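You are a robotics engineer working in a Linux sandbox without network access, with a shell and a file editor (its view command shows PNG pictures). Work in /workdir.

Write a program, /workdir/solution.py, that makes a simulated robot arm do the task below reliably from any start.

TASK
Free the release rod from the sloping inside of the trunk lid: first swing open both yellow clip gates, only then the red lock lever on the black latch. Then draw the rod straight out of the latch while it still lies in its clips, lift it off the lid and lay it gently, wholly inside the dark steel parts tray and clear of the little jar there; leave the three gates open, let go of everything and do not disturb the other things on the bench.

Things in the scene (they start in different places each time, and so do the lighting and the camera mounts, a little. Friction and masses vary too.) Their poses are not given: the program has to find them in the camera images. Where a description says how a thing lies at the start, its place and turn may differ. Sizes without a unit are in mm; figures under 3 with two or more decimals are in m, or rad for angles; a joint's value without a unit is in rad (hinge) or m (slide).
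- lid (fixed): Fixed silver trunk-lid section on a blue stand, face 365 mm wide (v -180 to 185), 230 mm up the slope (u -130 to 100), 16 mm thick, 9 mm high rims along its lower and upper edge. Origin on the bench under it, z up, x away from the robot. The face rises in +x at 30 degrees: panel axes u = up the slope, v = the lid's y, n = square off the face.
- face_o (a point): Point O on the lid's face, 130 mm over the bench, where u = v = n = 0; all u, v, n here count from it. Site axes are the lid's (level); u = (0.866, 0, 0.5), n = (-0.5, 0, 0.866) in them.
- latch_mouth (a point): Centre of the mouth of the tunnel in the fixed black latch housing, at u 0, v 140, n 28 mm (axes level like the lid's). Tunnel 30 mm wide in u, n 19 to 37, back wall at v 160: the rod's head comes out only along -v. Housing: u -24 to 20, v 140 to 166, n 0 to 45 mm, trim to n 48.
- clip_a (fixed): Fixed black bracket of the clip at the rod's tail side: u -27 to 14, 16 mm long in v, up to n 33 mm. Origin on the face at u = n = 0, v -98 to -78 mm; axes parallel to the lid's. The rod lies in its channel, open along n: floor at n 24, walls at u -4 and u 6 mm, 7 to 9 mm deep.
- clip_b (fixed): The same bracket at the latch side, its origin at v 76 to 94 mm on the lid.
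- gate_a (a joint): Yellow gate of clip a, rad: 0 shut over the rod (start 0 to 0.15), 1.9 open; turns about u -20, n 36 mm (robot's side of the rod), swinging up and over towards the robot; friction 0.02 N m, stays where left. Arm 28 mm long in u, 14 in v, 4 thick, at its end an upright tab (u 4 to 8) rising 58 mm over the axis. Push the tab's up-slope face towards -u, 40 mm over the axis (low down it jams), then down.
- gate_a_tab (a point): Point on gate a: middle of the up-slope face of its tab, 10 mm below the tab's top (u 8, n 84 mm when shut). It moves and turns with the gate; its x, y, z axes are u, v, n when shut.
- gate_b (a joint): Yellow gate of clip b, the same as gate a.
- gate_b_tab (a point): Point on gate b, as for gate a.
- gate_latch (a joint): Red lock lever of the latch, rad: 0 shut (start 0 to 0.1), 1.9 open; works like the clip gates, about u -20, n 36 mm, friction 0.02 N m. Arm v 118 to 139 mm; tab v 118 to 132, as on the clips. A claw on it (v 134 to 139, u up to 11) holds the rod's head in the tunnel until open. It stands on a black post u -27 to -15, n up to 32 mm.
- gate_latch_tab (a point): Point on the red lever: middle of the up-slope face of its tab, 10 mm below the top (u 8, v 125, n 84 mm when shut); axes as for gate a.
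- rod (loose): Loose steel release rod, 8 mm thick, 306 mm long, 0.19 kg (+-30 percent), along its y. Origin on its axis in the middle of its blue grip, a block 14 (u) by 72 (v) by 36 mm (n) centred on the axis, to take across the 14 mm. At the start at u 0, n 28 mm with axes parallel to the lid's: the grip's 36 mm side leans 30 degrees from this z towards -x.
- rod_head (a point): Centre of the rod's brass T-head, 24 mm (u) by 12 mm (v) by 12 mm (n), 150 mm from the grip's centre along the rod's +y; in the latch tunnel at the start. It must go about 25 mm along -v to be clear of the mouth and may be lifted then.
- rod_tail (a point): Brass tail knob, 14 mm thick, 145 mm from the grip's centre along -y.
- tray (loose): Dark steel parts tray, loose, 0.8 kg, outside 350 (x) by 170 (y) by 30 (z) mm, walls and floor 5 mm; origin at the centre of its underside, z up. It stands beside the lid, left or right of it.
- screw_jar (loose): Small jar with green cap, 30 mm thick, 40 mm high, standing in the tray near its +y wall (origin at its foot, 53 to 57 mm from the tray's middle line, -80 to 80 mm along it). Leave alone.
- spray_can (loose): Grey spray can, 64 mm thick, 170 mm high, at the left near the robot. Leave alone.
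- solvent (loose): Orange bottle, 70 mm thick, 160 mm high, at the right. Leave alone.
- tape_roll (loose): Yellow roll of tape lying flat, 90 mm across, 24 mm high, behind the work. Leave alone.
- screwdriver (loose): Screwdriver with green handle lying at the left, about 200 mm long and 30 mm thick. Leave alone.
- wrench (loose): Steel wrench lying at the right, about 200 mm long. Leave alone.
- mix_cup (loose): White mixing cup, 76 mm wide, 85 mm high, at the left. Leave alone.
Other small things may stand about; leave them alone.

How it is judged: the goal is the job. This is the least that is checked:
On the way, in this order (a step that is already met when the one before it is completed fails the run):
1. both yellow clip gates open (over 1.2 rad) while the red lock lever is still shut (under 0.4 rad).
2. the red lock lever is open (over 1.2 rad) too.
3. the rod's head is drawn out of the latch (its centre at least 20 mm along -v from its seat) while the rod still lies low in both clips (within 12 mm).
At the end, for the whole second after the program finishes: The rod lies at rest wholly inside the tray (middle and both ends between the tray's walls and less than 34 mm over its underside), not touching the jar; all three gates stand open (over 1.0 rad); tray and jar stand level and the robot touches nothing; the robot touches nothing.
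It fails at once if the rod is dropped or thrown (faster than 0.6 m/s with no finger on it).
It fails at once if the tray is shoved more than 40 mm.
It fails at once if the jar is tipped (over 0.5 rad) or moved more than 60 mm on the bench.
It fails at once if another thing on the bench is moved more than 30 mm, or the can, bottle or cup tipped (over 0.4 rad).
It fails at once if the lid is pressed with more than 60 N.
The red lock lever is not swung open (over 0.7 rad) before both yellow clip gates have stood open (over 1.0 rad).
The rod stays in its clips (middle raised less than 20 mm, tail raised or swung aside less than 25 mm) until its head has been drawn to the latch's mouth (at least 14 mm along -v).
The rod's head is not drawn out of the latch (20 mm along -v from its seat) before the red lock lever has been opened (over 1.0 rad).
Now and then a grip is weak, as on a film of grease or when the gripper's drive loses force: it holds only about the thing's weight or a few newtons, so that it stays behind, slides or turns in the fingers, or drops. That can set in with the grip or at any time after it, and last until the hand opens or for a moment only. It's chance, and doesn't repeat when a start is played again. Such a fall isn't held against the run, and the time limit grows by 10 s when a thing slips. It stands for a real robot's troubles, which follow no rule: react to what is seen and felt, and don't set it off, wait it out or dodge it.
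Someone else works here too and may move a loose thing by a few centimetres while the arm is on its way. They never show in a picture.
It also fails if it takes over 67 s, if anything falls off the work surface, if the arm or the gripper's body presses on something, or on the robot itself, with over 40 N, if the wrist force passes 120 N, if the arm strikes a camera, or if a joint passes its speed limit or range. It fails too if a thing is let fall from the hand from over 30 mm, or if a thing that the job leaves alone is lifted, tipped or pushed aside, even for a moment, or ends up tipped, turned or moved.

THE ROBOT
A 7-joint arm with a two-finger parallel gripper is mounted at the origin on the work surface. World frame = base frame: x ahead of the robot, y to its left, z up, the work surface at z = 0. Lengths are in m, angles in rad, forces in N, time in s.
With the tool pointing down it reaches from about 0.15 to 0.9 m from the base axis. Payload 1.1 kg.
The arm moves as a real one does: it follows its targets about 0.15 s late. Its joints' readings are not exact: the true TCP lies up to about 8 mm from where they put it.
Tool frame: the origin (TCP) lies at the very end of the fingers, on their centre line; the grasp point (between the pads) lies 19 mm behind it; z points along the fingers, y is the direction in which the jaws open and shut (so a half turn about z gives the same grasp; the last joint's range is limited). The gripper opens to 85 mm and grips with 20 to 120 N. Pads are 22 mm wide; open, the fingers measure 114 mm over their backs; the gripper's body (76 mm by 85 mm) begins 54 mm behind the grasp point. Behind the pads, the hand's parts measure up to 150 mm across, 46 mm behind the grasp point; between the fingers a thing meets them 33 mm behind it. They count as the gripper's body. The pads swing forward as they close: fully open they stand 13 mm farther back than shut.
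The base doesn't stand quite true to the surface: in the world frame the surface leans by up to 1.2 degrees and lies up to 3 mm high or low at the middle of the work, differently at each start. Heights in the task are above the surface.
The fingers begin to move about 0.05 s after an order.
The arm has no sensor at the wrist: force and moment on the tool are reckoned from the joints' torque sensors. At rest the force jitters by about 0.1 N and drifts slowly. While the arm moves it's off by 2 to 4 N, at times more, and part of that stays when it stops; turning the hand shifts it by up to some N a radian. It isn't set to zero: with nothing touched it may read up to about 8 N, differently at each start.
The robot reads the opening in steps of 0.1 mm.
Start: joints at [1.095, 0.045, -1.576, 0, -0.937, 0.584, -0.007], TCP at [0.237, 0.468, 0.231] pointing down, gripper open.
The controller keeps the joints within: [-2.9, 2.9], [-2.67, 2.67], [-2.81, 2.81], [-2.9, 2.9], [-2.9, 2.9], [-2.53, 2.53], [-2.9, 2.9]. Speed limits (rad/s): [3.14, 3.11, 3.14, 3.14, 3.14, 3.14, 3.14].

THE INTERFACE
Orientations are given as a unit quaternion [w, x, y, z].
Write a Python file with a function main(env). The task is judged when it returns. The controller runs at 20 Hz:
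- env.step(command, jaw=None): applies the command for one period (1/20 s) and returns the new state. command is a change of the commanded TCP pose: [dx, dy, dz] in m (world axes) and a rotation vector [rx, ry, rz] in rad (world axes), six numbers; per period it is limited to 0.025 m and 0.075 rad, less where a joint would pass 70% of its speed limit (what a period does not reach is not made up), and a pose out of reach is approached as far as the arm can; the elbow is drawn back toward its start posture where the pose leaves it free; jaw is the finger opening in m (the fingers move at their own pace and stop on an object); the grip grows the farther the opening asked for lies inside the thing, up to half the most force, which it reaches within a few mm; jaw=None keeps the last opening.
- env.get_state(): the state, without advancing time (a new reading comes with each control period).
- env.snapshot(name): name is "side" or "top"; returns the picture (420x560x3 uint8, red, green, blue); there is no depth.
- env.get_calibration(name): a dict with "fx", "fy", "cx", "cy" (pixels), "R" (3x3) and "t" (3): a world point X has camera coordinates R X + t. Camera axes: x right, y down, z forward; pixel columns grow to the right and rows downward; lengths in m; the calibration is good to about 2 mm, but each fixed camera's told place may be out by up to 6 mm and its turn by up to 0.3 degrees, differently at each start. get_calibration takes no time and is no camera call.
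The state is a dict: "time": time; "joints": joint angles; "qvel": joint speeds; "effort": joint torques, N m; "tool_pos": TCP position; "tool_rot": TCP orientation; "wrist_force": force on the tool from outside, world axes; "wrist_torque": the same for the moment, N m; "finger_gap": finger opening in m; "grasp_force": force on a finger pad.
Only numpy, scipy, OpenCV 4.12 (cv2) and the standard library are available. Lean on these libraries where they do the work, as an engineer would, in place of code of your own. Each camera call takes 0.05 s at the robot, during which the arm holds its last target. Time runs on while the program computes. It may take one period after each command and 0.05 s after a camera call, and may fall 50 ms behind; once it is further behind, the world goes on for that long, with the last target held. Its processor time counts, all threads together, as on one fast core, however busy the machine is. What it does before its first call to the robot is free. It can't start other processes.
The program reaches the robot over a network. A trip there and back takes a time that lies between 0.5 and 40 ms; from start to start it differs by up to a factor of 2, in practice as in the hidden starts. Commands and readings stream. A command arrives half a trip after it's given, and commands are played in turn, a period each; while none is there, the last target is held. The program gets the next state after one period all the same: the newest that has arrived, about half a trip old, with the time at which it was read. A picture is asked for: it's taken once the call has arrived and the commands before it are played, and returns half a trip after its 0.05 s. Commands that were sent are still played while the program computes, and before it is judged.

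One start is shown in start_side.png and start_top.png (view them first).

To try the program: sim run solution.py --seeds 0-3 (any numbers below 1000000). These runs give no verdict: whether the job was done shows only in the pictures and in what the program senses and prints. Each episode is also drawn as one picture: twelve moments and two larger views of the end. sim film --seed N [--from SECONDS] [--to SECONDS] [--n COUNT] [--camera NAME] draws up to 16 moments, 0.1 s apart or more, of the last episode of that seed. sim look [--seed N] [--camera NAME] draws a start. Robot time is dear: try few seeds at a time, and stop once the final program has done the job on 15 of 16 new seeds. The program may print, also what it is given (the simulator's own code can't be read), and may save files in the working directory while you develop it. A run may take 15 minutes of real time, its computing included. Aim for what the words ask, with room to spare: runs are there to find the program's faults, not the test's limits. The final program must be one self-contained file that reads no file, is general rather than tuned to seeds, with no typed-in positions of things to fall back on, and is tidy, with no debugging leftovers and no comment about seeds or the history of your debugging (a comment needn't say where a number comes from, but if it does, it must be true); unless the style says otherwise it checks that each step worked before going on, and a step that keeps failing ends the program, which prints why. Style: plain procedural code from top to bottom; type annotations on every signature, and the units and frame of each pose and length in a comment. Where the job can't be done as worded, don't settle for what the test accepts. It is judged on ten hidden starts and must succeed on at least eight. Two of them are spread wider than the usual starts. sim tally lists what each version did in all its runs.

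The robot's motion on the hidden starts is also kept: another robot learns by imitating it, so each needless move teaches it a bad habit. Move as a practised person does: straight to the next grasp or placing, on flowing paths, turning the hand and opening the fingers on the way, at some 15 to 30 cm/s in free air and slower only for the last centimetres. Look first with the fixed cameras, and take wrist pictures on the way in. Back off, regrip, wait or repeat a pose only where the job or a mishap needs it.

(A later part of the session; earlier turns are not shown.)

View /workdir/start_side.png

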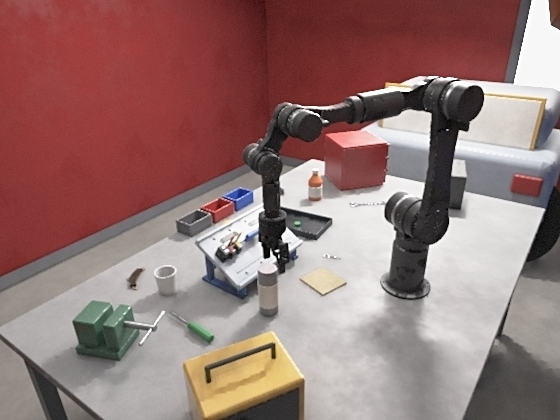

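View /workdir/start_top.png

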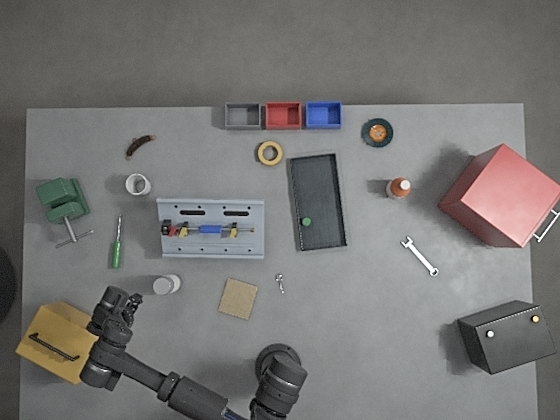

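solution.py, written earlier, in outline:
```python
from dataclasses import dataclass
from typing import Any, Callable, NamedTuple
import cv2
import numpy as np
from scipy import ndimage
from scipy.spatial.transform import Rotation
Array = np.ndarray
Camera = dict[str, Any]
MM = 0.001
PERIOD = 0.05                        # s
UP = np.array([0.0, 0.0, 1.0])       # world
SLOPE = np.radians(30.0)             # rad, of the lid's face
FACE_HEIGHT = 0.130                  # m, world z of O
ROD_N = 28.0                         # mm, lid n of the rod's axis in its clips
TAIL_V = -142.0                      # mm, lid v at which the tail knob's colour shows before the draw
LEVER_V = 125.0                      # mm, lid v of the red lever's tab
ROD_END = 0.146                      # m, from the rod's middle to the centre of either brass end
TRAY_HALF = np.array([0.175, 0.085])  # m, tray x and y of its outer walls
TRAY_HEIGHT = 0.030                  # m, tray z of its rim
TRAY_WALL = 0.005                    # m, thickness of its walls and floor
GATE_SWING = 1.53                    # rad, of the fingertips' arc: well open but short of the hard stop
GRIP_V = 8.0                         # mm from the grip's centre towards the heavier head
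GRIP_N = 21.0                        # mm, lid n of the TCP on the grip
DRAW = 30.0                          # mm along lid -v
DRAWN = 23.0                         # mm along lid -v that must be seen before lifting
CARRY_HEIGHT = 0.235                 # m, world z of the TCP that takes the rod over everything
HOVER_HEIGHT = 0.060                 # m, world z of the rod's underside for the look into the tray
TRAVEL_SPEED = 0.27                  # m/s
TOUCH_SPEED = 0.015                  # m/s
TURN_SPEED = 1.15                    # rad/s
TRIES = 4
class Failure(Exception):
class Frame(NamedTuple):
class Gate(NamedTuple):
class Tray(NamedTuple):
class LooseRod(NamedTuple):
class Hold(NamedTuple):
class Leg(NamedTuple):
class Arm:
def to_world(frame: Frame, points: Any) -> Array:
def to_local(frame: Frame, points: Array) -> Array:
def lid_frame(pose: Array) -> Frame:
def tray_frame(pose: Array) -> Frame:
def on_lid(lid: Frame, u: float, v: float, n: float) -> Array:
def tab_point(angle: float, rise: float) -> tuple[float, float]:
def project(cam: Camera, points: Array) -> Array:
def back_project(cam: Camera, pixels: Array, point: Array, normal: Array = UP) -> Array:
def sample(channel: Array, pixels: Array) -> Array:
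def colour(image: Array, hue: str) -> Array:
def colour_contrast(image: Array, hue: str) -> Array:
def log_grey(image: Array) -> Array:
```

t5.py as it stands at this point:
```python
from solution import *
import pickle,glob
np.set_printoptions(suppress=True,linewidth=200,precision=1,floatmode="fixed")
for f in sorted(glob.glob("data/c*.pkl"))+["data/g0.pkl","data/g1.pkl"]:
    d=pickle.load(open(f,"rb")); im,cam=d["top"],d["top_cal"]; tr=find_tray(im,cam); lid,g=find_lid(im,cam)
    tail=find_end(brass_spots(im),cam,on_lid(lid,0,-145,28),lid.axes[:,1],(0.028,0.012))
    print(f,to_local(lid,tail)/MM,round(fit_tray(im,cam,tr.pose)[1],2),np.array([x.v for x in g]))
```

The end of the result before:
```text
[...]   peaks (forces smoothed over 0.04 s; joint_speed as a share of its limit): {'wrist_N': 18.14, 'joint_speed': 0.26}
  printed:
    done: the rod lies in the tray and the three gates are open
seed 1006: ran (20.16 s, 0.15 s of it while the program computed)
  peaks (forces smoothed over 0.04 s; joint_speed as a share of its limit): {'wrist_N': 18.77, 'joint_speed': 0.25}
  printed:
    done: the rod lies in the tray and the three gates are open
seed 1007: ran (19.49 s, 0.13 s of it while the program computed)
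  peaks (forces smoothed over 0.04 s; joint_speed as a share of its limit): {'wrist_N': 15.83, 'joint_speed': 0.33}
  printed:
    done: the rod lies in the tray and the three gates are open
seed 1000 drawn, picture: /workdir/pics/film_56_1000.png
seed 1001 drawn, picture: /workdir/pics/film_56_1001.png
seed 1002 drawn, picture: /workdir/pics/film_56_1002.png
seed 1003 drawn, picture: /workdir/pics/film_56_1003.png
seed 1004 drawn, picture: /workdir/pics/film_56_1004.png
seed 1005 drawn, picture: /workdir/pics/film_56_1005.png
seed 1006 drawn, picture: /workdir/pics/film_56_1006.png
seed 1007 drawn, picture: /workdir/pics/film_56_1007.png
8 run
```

```bash
cd /workdir; sim run solution.py --seeds 1008-1015 | grep -v "printed:\|drawn,"; sim tally; python3 - <<'E'
import cv2,glob,numpy as np
for j in (0,1):
    ims=[]
    for s in range(1000+8*j,1008+8*j):
        im=cv2.imread(glob.glob(f"pics/film_*_{s}.png")[0]); a=im[790:1000,140:470]; b=im[820:1030,780:1030]
        c=cv2.resize(np.hstack([a,b]),None,fx=1.7,fy=1.7,interpolation=cv2.INTER_CUBIC); cv2.putText(c,str(s),(5,20),0,.7,(0,255,255),2); ims.append(c)
    cv2.imwrite(f"v{j}.png",np.vstack([np.hstack(ims[i:i+2]) for i in range(0,8,2)]))
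E
```

View /workdir/v0.png

View /workdir/v1.png

```text
seed 1008: ran (20.24 s, 0.18 s of it while the program computed)
  peaks (forces smoothed over 0.04 s; joint_speed as a share of its limit): {'wrist_N': 12.14, 'joint_speed': 0.27}
    done: the rod lies in the tray and the three gates are open
seed 1009: ran (20.85 s, 0.15 s of it while the program computed)
  peaks (forces smoothed over 0.04 s; joint_speed as a share of its limit): {'wrist_N': 9.82, 'joint_speed': 0.27}
    done: the rod lies in the tray and the three gates are open
seed 1010: ran (20.32 s, 0.13 s of it while the program computed)
  peaks (forces smoothed over 0.04 s; joint_speed as a share of its limit): {'wrist_N': 13.33, 'joint_speed': 0.24}
    done: the rod lies in the tray and the three gates are open
seed 1011: ran (20.19 s, 0.14 s of it while the program computed)
  peaks (forces smoothed over 0.04 s; joint_speed as a share of its limit): {'wrist_N': 17.37, 'joint_speed': 0.24}
    done: the rod lies in the tray and the three gates are open
seed 1012: ran (22.1 s, 0.13 s of it while the program computed)
  peaks (forces smoothed over 0.04 s; joint_speed as a share of its limit): {'wrist_N': 13.26, 'joint_speed': 0.31}
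    done: the rod lies in the tray and the three gates are open
seed 1013: ran (20.59 s, 0.14 s of it while the program computed)
  peaks (forces smoothed over 0.04 s; joint_speed as a share of its limit): {'wrist_N': 13.65, 'joint_speed': 0.48}
    done: the rod lies in the tray and the three gates are open
seed 1014: ran (19.33 s, 0.07 s of it while the program computed)
  peaks (forces smoothed over 0.04 s; joint_speed as a share of its limit): {'wrist_N': 18.85, 'joint_speed': 0.34}
    done: the rod lies in the tray and the three gates are open
seed 1015: ran (19.1 s, 0.15 s of it while the program computed)
  peaks (forces smoothed over 0.04 s; joint_speed as a share of its limit): {'wrist_N': 22.64, 'joint_speed': 0.29}
    done: the rod lies in the tray and the three gates are open
8 run
version 1, grab.py: 2 runs, on seeds 0-1; peak wrist force 0 N, highest fall 0 mm, largest shift of a thing to be left alone 0 mm
version 2, exp.py: 2 runs, on seeds 0-1; peak wrist force 69 N, highest fall 1 mm, largest shift of a thing to be left alone 0 mm
version 3, grab.py: 24 runs, on seeds 2-25; peak wrist force 0 N, highest fall 0 mm, largest shift of a thing to be left alone 0 mm
version 4, dev.py: 4 runs, on seeds 1-4; peak wrist force 32 N, highest fall 0 mm, largest shift of a thing to be left alone 0 mm
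version 5, dev.py: 8 runs, on seeds 5-12; peak wrist force 24 N, highest fall 0 mm, largest shift of a thing to be left alone 0 mm
version 6, dev.py: 4 runs, on seeds 5-8; peak wrist force 53 N, highest fall 30 mm, largest shift of a thing to be left alone 0 mm
version 7, dev.py: 4 runs, on seeds 28,31,36,38; peak wrist force 18 N, highest fall 134 mm, largest shift of a thing to be left alone 0 mm
version 8, solution.py as it stands: 16 runs, on seeds 1000-1015; peak wrist force 23 N, highest fall 0 mm, largest shift of a thing to be left alone 0 mm
```

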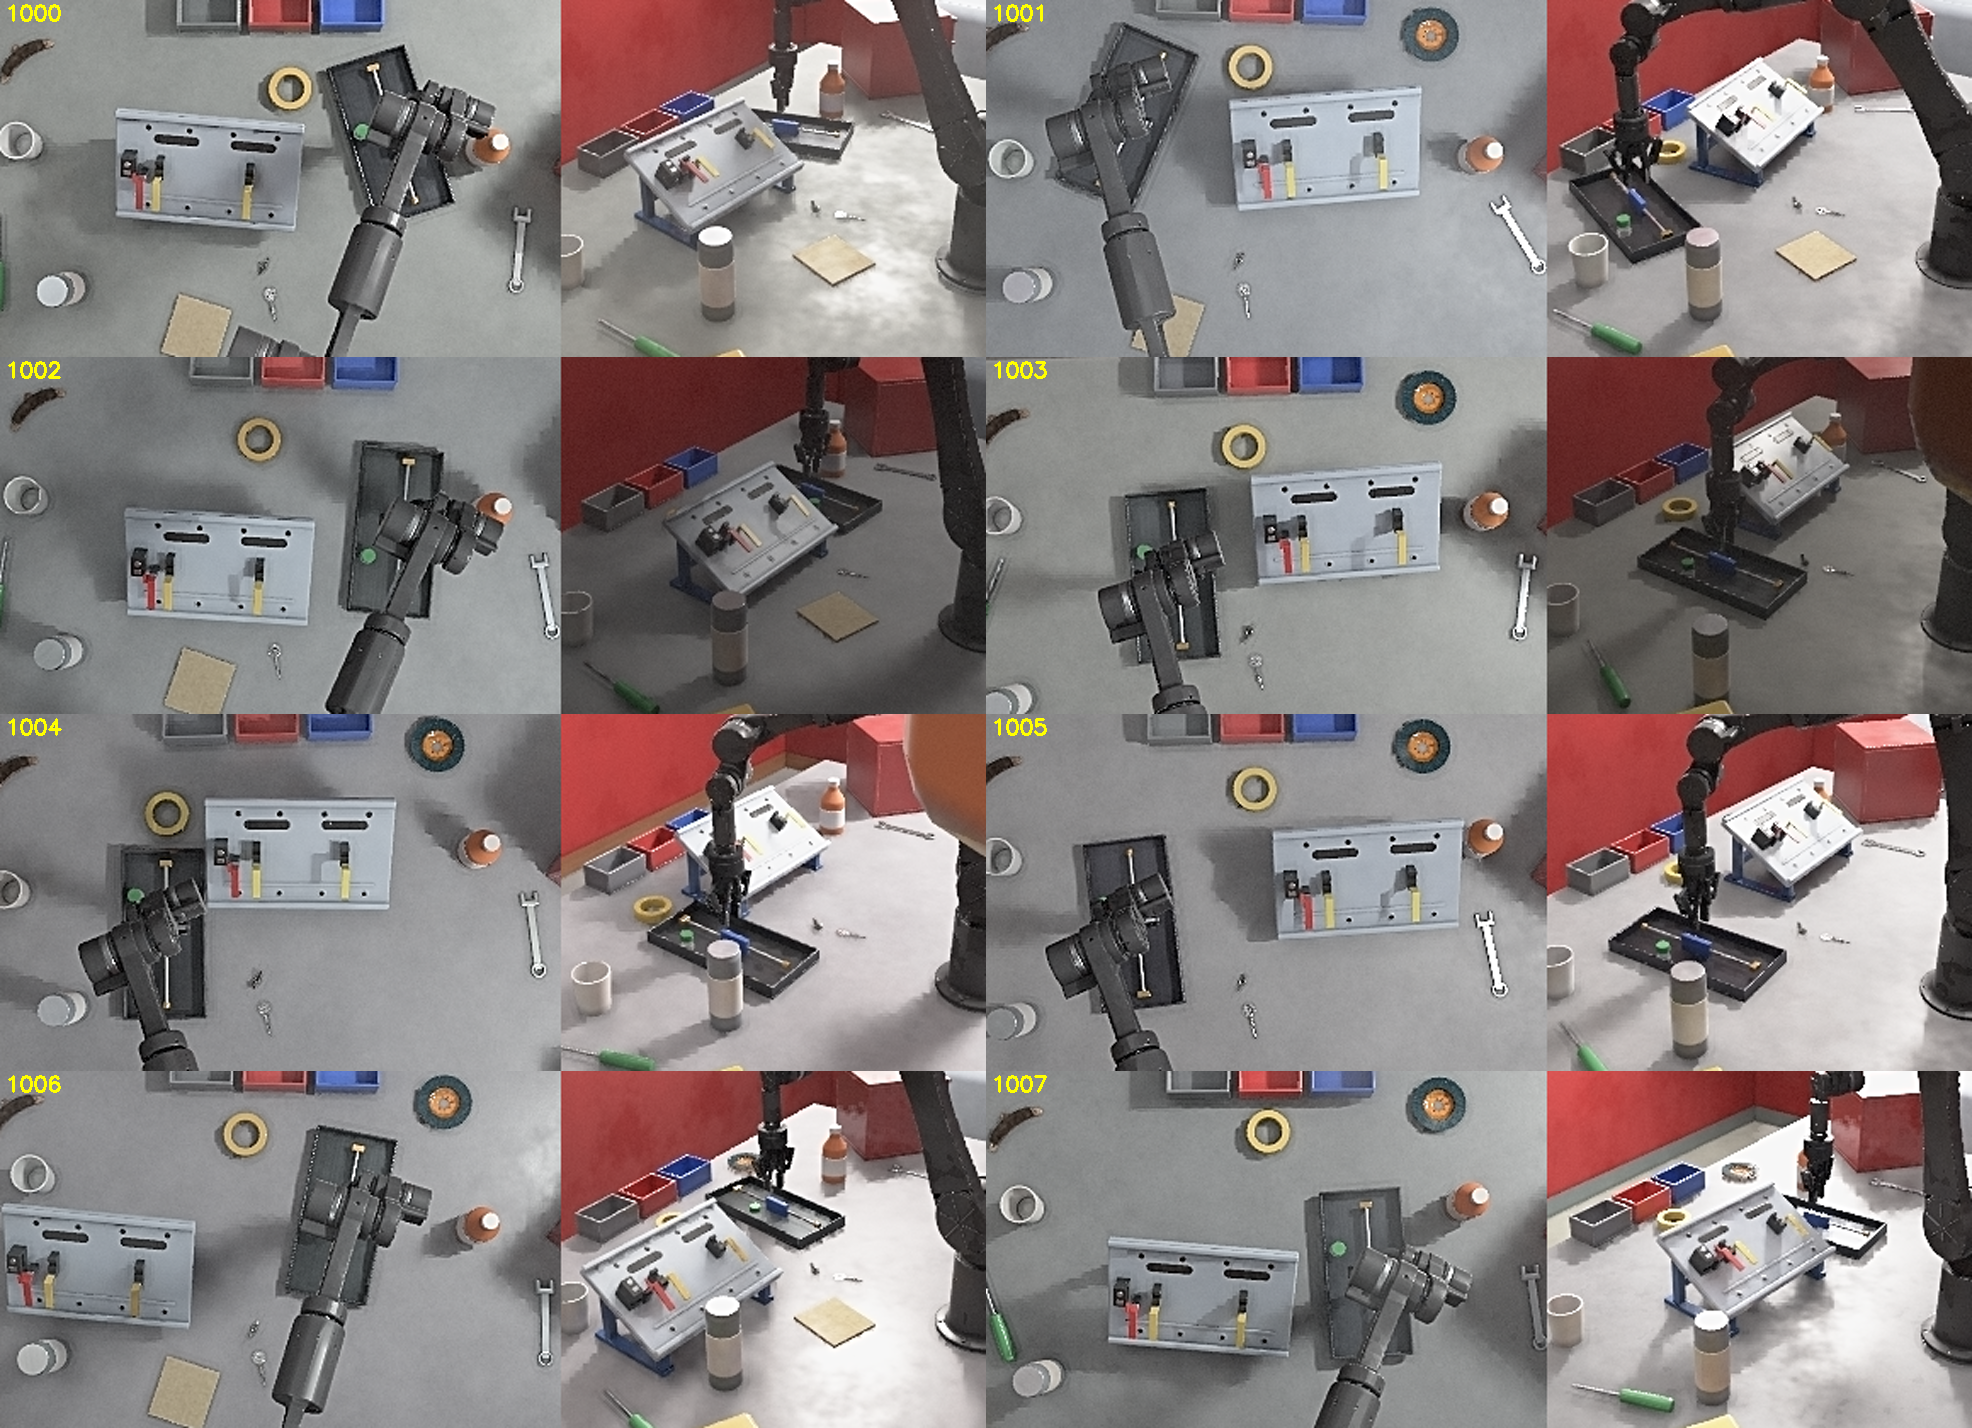

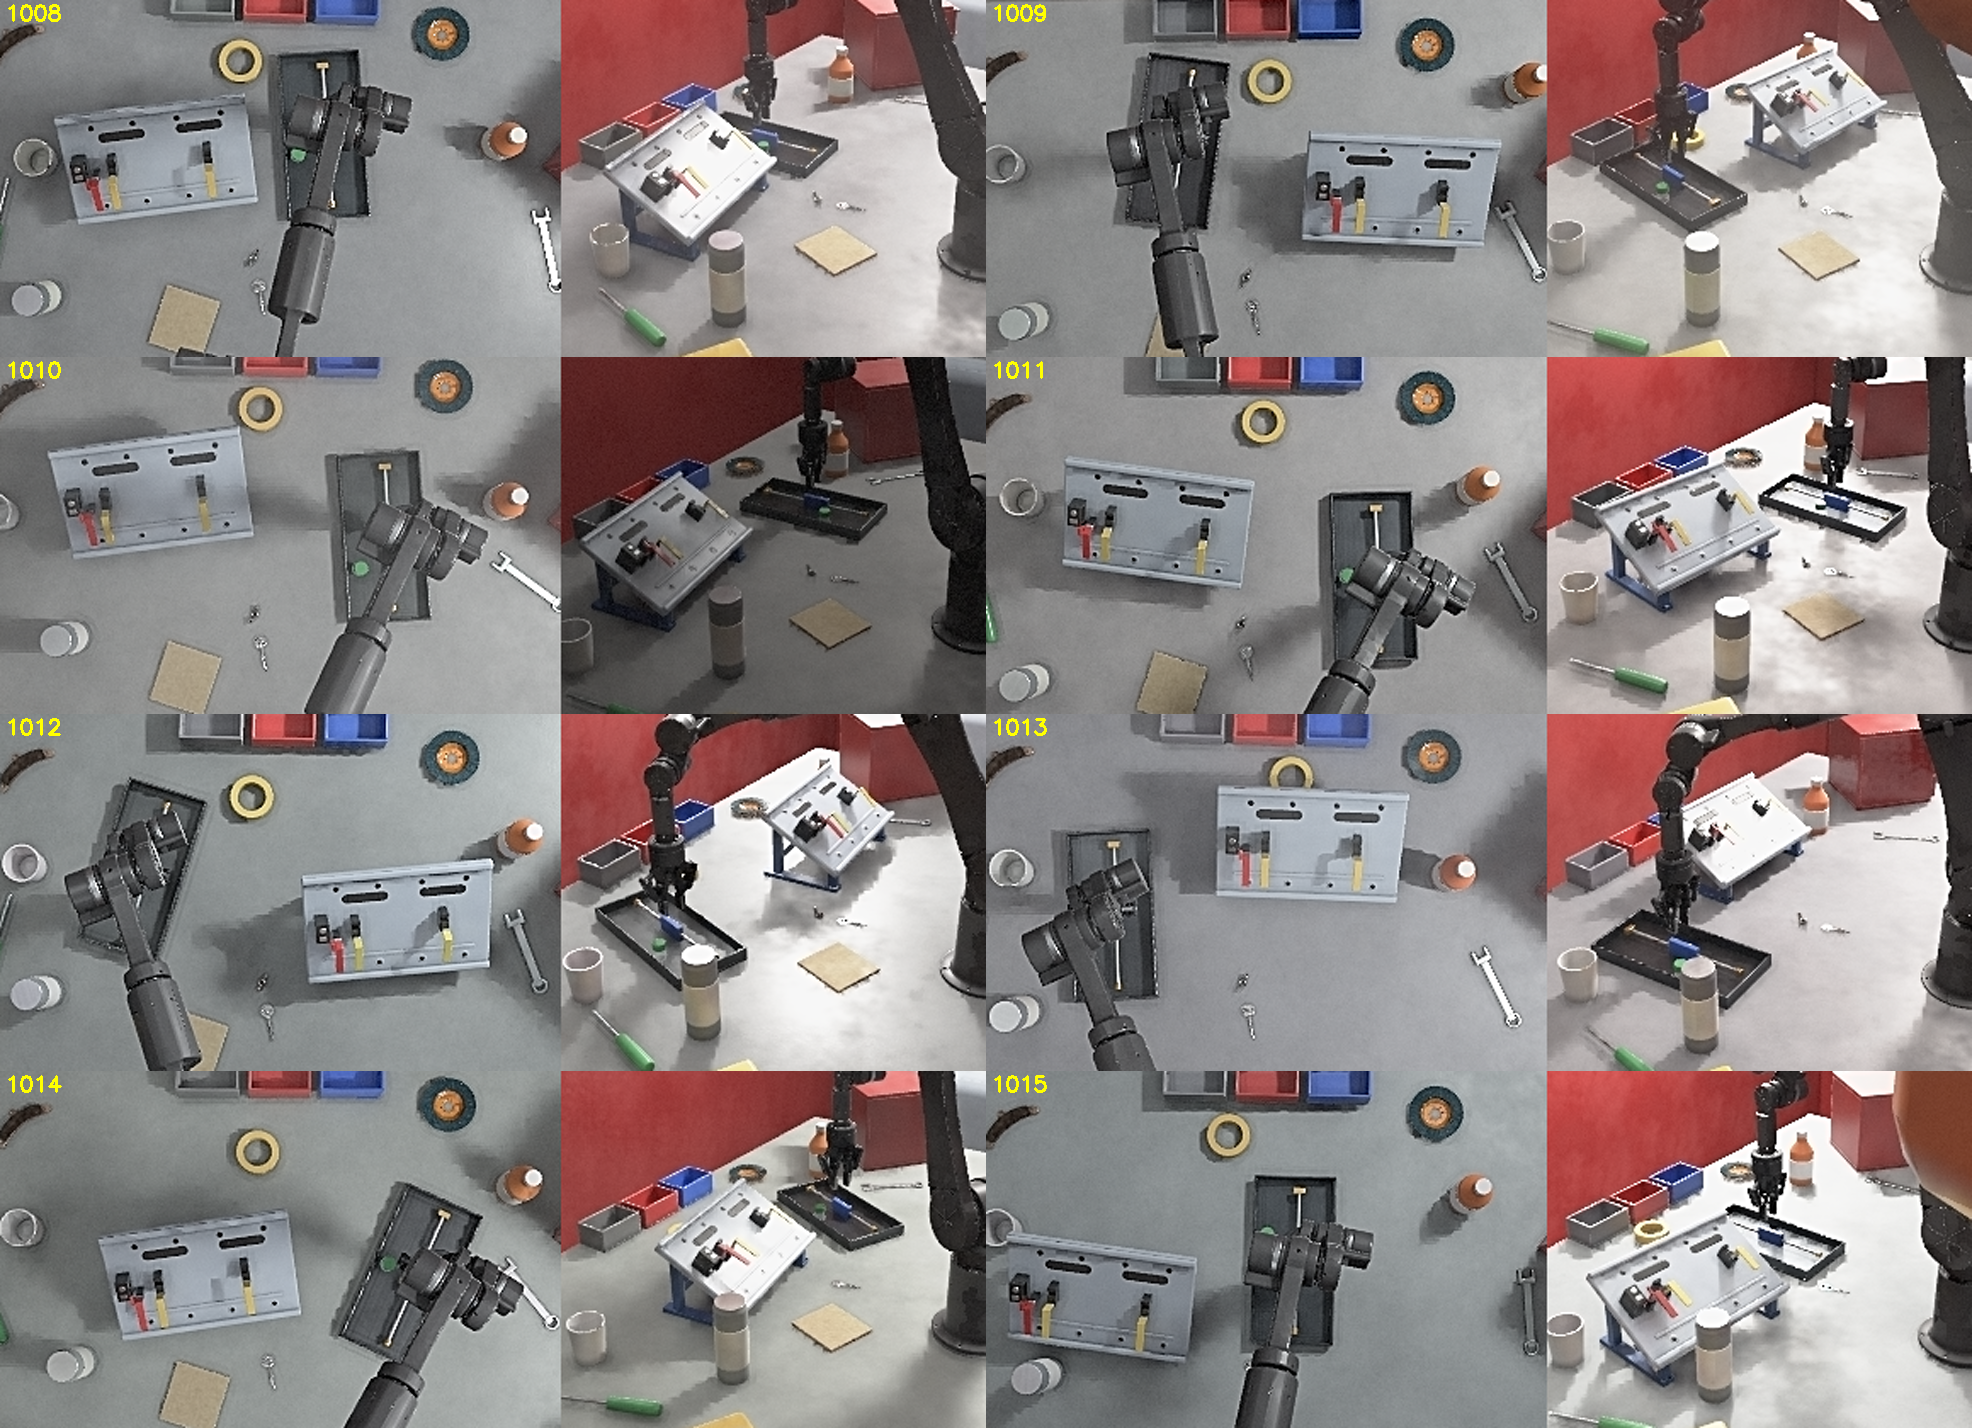

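```bash
cd /workdir; for s in $(seq 2000 2059); do p=$(sim look --seed $s --camera top | awk '{print $2}'); mv $p looks/top_$s.png; done; cat > t8.py <<'E'
from solution import *
import pickle,glob
cam=pickle.load(open("data/g1.pkl","rb"))["top_cal"]; R=[]
for f in glob.glob("looks/*.png"):
    im=cv2.imread(f)[:,:,::-1].copy()
    try:
        lid,g=find_lid(im,cam); tr=find_tray(im,cam)
        R.append([seen_draw(im,cam,lid),g[0].v,g[1].v,tr.jar[1]/MM,fit_tray(im,cam,tr.pose)[1],any(gate_is_open(im,cam,lid,x) for x in g)])
    except Exception as e: print(f,repr(e))
R=np.array(R,float); np.set_printoptions(suppress=True,precision=2); print(len(R),R.min(0),R.max(0))
E
python3 t8.py; sed -n '/^# -* the job/,$p' solution.py; wc -l solution.py
```

```text
100 [ -4.46  71.85 -99.6   47.98   0.52   0.  ] [  1.01  93.98 -73.69  55.66   0.87   0.  ]
# ---------------------------------------------------------------- the job

def rise_off_lid(arm: Arm, lid: Frame) -> Leg:
    """The leg straight off the face to above the open gates."""
    u, v, n = to_local(lid, goal(arm)) / MM
    return leg(on_lid(lid, u, v, max(n, 90.0)), arm.target[3:], 0.15)


def reach_first_gate(arm: Arm, lid: Frame, gate: Gate, turn: Array) -> None:
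    """Arc over the bench to above the gate's tab, high enough for an arm that is not yet corrected."""
    above = on_lid(lid, 34, gate.v, 116)
    halfway = (goal(arm) + above) / 2 + 0.03 * UP
    follow(arm, [leg(halfway, (arm.target[3:] + turn) / 2, TRAVEL_SPEED), leg(above, turn, TRAVEL_SPEED)],
           jaw=0.0, blend=9)


def reach_next_gate(arm: Arm, lid: Frame, gate: Gate, turn: Array) -> None:
    """Cross over the rod and come in sideways behind the gate's tab."""
    short = gate.v - 50 * np.sign(gate.v * MM - to_local(lid, goal(arm))[1])  # mm, lid v
    follow(arm, [rise_off_lid(arm, lid), leg(on_lid(lid, 34, short, 82), turn, TRAVEL_SPEED),
                 leg(on_lid(lid, 32, gate.v, 76), turn, 0.2)], jaw=0.0)


def push_gate(arm: Arm, lid: Frame, gate: Gate, turn: Array) -> None:
    """Swing the gate over with the shut fingertips, which drift outwards on the tab so that it cannot jam."""
    legs = [leg(on_lid(lid, 30, gate.v, 76), turn, 0.15)]
    for angle in np.linspace(0.0, GATE_SWING, 10):
        u, n = tab_point(angle, 40.0 + 5.0 * angle)
        legs.append(leg(on_lid(lid, u + 7.5, gate.v, n), turn, 0.10 if angle < 1.3 else 0.05))  # 7.5 mm: fingertip
    normal = lid.axes[:, 2]
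    if follow(arm, legs, blend=3, stop=force_guard(arm, normal, 18.0)):
        unload(arm, normal, 0.002)
    else:
        catch_up(arm, 0.003, 3)


def straddle_grip(arm: Arm, lid: Frame, turn: Array, drawn: float) -> None:
    """Bring the opening fingers down on both sides of the grip of the rod, `drawn` mm along lid -v."""
    v = GRIP_V - drawn
    follow(arm, [rise_off_lid(arm, lid), leg(on_lid(lid, 0, v, 80), turn, TRAVEL_SPEED),
                 leg(on_lid(lid, 0, v, 45), turn, 0.15), leg(on_lid(lid, 0, v, GRIP_N), turn, 0.08)], jaw=0.045)


def open_gates(arm: Arm, lid: Frame, gates: list[Gate], turn: Array) -> None:
    """Open the gates in order, seeing each open from the next stop; ends astride the rod's grip."""
    offsets: list[Array] = []
    setbacks, index = 0, 0
    reach_first_gate(arm, lid, gates[0], turn)
    while True:
        catch_up(arm, 0.006)
        image = look(arm)
        if index < len(gates):
            shift = find_hand(image, arm.cam, tool_frame(arm))
            if shift is not None:
                offsets.append(arm.offset + shift)
            if not offsets:
                raise Failure("the hand is not seen over the lid")
            arm.offset = np.mean(offsets, axis=0)
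        if index > 0 and not gate_is_open(image, arm.cam, lid, gates[index - 1]):
            index, setbacks = index - 1, setbacks + 1
            if setbacks == TRIES:
                raise Failure(f"the {gates[index].name} does not open")
        elif index == len(gates):
            return
        else:
            push_gate(arm, lid, gates[index], turn)
            index += 1
        if index < len(gates):
            reach_next_gate(arm, lid, gates[index], turn)
        else:
            straddle_grip(arm, lid, turn, 0.0)


def draw_rod(arm: Arm, lid: Frame, turn: Array, drawn: float) -> tuple[Hold, Array]:
    """Grip the straddled rod, already `drawn` mm out, and slide it along lid -v until its head is seen free.

    Returns the hold and the picture that showed it.
    """
    v_axis, normal = lid.axes[:, 1], lid.axes[:, 2]
    for _ in range(TRIES):
        seated = goal(arm)
        close_fingers(arm)
        if drawn < DRAWN:
            eased = tool_frame(arm).origin + 1.3 * MM * normal  # off the clips' floors, below the tunnel's roof
            pulled = eased - (DRAW - drawn) * MM * v_axis
            follow(arm, [leg(eased, turn, 0.02), leg(pulled, turn, 0.06)], blend=3,
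                   stop=force_guard(arm, v_axis, 25.0))
            catch_up(arm, 0.003)
        image = look(arm)
        drawn = seen_draw(image, arm.cam, lid)
        if drawn is None:
            raise Failure("the rod's tail is not seen in line with the clips")
        if drawn >= DRAWN and not holds_nothing(arm):
            tool = tool_frame(arm)
            middle = to_local(tool, on_lid(lid, 0, TAIL_V - drawn + ROD_END / MM, ROD_N))[0]
            axis = (GRIP_N - ROD_N) * MM
            return Hold(middle, axis + 0.018, axis, arm.state["finger_gap"]), image
        print(f"the rod stayed behind, {drawn:.0f} mm out: gripping again")
        open_fingers(arm, 0.035)
        again = seated + (GRIP_V - drawn - to_local(lid, seated)[1] / MM) * MM * v_axis
        follow(arm, [leg(again, turn, 0.1)], blend=3)
        catch_up(arm, 0.002)
    raise Failure("the rod does not come out of the latch")


def resting_place(tray: Tray) -> Array:
    """World point (m) on the tray's floor for the rod's middle, with room for the fingers beside the jar."""
    side = np.sign(tray.jar[1])
    return to_world(tray_frame(tray.pose), [0.0, side * min(abs(tray.jar[1]) - 0.065, 0.0), TRAY_WALL])


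def hand_over(arm: Arm, tray: Tray, hold: Hold) -> tuple[Array, Array]:
    """The TCP (m, world) and the yaw and tilt (rad) at which the held rod rests in its place."""
    place = resting_place(tray)
    turn = attitude(arm, UP, tray_frame(tray.pose).axes[:, 0], place)
    heading = np.array([np.cos(turn[0]), np.sin(turn[0]), 0.0])
    return place - hold.middle * heading + hold.below * UP, turn


def carry_rod(arm: Arm, tray: Tray, hold: Hold) -> bool:
    """Lift the rod, turn it on the way and bring it low over the tray; False if it is lost."""
    start, start_turn = goal(arm), arm.target[3:]
    rest, turn = hand_over(arm, tray, hold)
    lifted = start - 0.03 * tool_frame(arm).axes[:, 2]
    clear = np.append(lifted[:2], max(CARRY_HEIGHT - 0.02, lifted[2]))
    over = np.append(rest[:2], CARRY_HEIGHT - 0.02)
    crest = (clear + over) / 2 + 0.03 * UP
    legs = [leg(lifted, start_turn, 0.09), leg(clear, start_turn, 0.2),
            leg(crest, (start_turn + turn) / 2, TRAVEL_SPEED), leg(over, turn, TRAVEL_SPEED),
            leg(rest + (HOVER_HEIGHT - TRAY_WALL) * UP, turn, 0.22)]
    struck = force_guard(arm, UP, 25.0)
    if follow(arm, legs, blend=7, stop=lambda: holds_nothing(arm) or struck()):
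        unload(arm, UP, 0.005)
    catch_up(arm, 0.006)
    return not holds_nothing(arm)


def seen_rod_shift(arm: Arm, image: Array, middle: Array, along: Array) -> Array | None:
    """Level shift (m, world) of the rod's visible ends from a rod expected at `middle` (m, world)."""
    spots = brass_spots(image)
    shifts = []
    for side in (-1, 1):
        expected = middle + side * ROD_END * along
        end = find_end(spots, arm.cam, expected, along, (0.045, 0.025))
        if end is not None:
            shifts.append(end - expected)
    return np.mean(shifts, axis=0) if shifts else None


def lay_rod(arm: Arm, tray: Tray, hold: Hold) -> Tray:
    """Line the rod up with the tray as both are seen, lower it until it is felt to rest, and let go."""
    for _ in range(TRIES):
        image = look(arm)
        tool = tool_frame(arm)
        shift = seen_rod_shift(arm, image, to_world(tool, [hold.middle, 0.0, hold.axis]), tool.axes[:, 0])
        if shift is not None:
            arm.offset = arm.offset + shift
        tray = track_tray(image, arm.cam, tray)
        rest, turn = hand_over(arm, tray, hold)
        hover = rest + (HOVER_HEIGHT - TRAY_WALL) * UP
        bumped, landed = force_guard(arm, UP, 12.0), force_guard(arm, UP, 5.0)
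        aside = np.linalg.norm((goal(arm) - rest)[:2])
        legs = [leg(hover, turn, 0.15)] if aside > 0.015 else []
        legs += [leg(rest + 0.035 * UP, turn, 0.1), leg(rest + 0.010 * UP, turn, 0.045),
                 leg(rest - 0.02 * UP, turn, TOUCH_SPEED)]
        touched = follow(arm, legs, blend=3, stop=lambda: holds_nothing(arm) or bumped()
                         or (landed() and tool_frame(arm).origin[2] < rest[2] + 0.012))
        unload(arm, UP)
        if holds_nothing(arm) or (touched and tool_frame(arm).origin[2] < rest[2] + 0.038):
            open_fingers(arm, hold.gap + 0.02)
            follow(arm, [leg(goal(arm) + 0.06 * UP, turn, 0.18)])
            return tray
        print("the rod did not come to rest on the tray's floor: lifting it to look again")
        follow(arm, [leg(hover, turn, 0.1)])
        catch_up(arm, 0.004)
    raise Failure("the rod cannot be set down in the tray")


def rod_is_home(tray: Tray, middle: Array, along: Array) -> bool:
    """Whether a rod with this middle (m, world) and direction lies between the walls and off the jar."""
    frame = tray_frame(tray.pose)
    tips = to_local(frame, middle + np.outer([-1, 1], along) * (ROD_END + 0.007))[:, :2]
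    from_jar = abs(np.cross(along, to_world(frame, tray.jar) - middle)[2])
    return bool(np.all(np.abs(tips) < TRAY_HALF - TRAY_WALL - 0.002) and from_jar > 0.035)


def step_aside(arm: Arm) -> Array:
    """Draw the empty hand up and back towards the base; returns the freed view of the bench."""
    start = goal(arm)
    heading = np.arctan2(start[1], start[0])
    back = np.array([0.28 * np.cos(heading), 0.28 * np.sin(heading), 0.30])  # m, world
    raised = np.append(start[:2], max(start[2], CARRY_HEIGHT))
    follow(arm, [leg(raised, arm.target[3:], TRAVEL_SPEED),
                 leg(back, np.array([arm.target[3], 0.0, 0.0]), TRAVEL_SPEED)], jaw=0.06, blend=7)
    catch_up(arm, 0.02)
    return look(arm)


def pick_loose_rod(arm: Arm, rod: LooseRod, beside: float, clear: float) -> Hold:
    """Take the rod `beside` (m) along it from its grip's centre.

    The fingertips feel their way down from `clear` (m) above the surface that it lies on.
    """
    normal = rod.surface.axes[:, 2]
    turn = attitude(arm, normal, rod.along, rod.middle)
    foot = rod.middle + beside * rod.along - normal * to_local(rod.surface, rod.middle)[2]
    above = foot + 0.09 * normal
    follow(arm, [leg(np.append(above[:2], max(above[2], CARRY_HEIGHT)), turn, TRAVEL_SPEED),
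                 leg(above, turn, 0.2), leg(foot + clear * normal, turn, 0.1)], jaw=0.06, blend=7)
    catch_up(arm, 0.002)
    follow(arm, [leg(foot - 0.02 * normal, turn, 0.012)], blend=2, stop=force_guard(arm, normal, 5.0))
    unload(arm, normal, 0.008)  # m: the pads swing forward as they close
    catch_up(arm, 0.002)
    close_fingers(arm)
    gap = arm.state["finger_gap"]
    half_height = 0.007 if gap > 0.025 else 0.018  # m, of the grip lying flat or on edge
    return Hold(to_local(tool_frame(arm), rod.middle)[0], 0.003, 0.003 - half_height, gap)


def take_rod_again(arm: Arm, image: Array, lid: Frame, gates: list[Gate], rod: LooseRod) -> Hold:
    """Grip the rod anew where it was seen: on the bench or tray, in its clips, or elsewhere on the lid."""
    if rod.surface is not lid:
        return pick_loose_rod(arm, rod, 0.0, TRAY_HEIGHT + 0.005)
    drawn = seen_draw(image, arm.cam, lid)
    if drawn is not None and abs(rod.along @ lid.axes[:, 1]) > np.cos(0.05):
        turn = attitude(arm, lid.axes[:, 2], lid.axes[:, 1], rod.middle)
        straddle_grip(arm, lid, turn, drawn)
        catch_up(arm, 0.003)
        return draw_rod(arm, lid, turn, drawn)[0]
    besides = np.array([0.0, 0.012, -0.012, 0.024, -0.024])  # m along the rod
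    places = to_local(lid, rod.middle + np.outer(besides, rod.along))[:, 1] / MM
    room = np.minimum(np.min([np.abs(places - gate.v) for gate in gates], axis=0), 45.0)  # mm to the nearest gate
    return pick_loose_rod(arm, rod, besides[room.argmax()], 0.025 if room.max() >= 45.0 else 0.075)


def do_job(arm: Arm) -> None:
    """Open the gates, draw the rod and bring it into the tray, fetching it again if it slips."""
    image = look(arm)
    lid, gates = find_lid(image, arm.cam)
    tray = find_tray(image, arm.cam)
    turn = attitude(arm, lid.axes[:, 2], lid.axes[:, 1], on_lid(lid, -60, gates[1].v, 60))
    open_gates(arm, lid, gates, turn)
    hold, image = draw_rod(arm, lid, turn, 0.0)
    tray = track_tray(image, arm.cam, tray)
    for _ in range(TRIES):
        if not holds_nothing(arm) and carry_rod(arm, tray, hold):
            tray = lay_rod(arm, tray, hold)
            image = look(arm)
            along = tray_frame(tray.pose).axes[:, 0]
            middle = resting_place(tray) + 0.015 * UP
            shift = seen_rod_shift(arm, image, middle, along)
            if shift is not None and rod_is_home(track_tray(image, arm.cam, tray), middle + shift, along):
                break
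        print("the rod is neither in the hand nor seen in the tray: looking for it")
        image = step_aside(arm)
        tray = track_tray(image, arm.cam, tray)
        rod = find_loose_rod(image, arm.cam, lid)
        if rod_is_home(tray, rod.middle, rod.along):
            break
        hold = take_rod_again(arm, image, lid, gates, rod)
    else:
        raise Failure("the rod keeps ending up outside the tray")
    for gate in gates:
        if not gate_is_open(image, arm.cam, lid, gate):
            raise Failure(f"the rod is in the tray, but the {gate.name} is not seen open")


def main(env: Any) -> None:
    """Do the job and say how it ended."""
    try:
        do_job(connect(env))
    except Failure as failure:
        print(f"stopped: {failure}")
    else:
        print("done: the rod lies in the tray and the three gates are open")
834 solution.py
```

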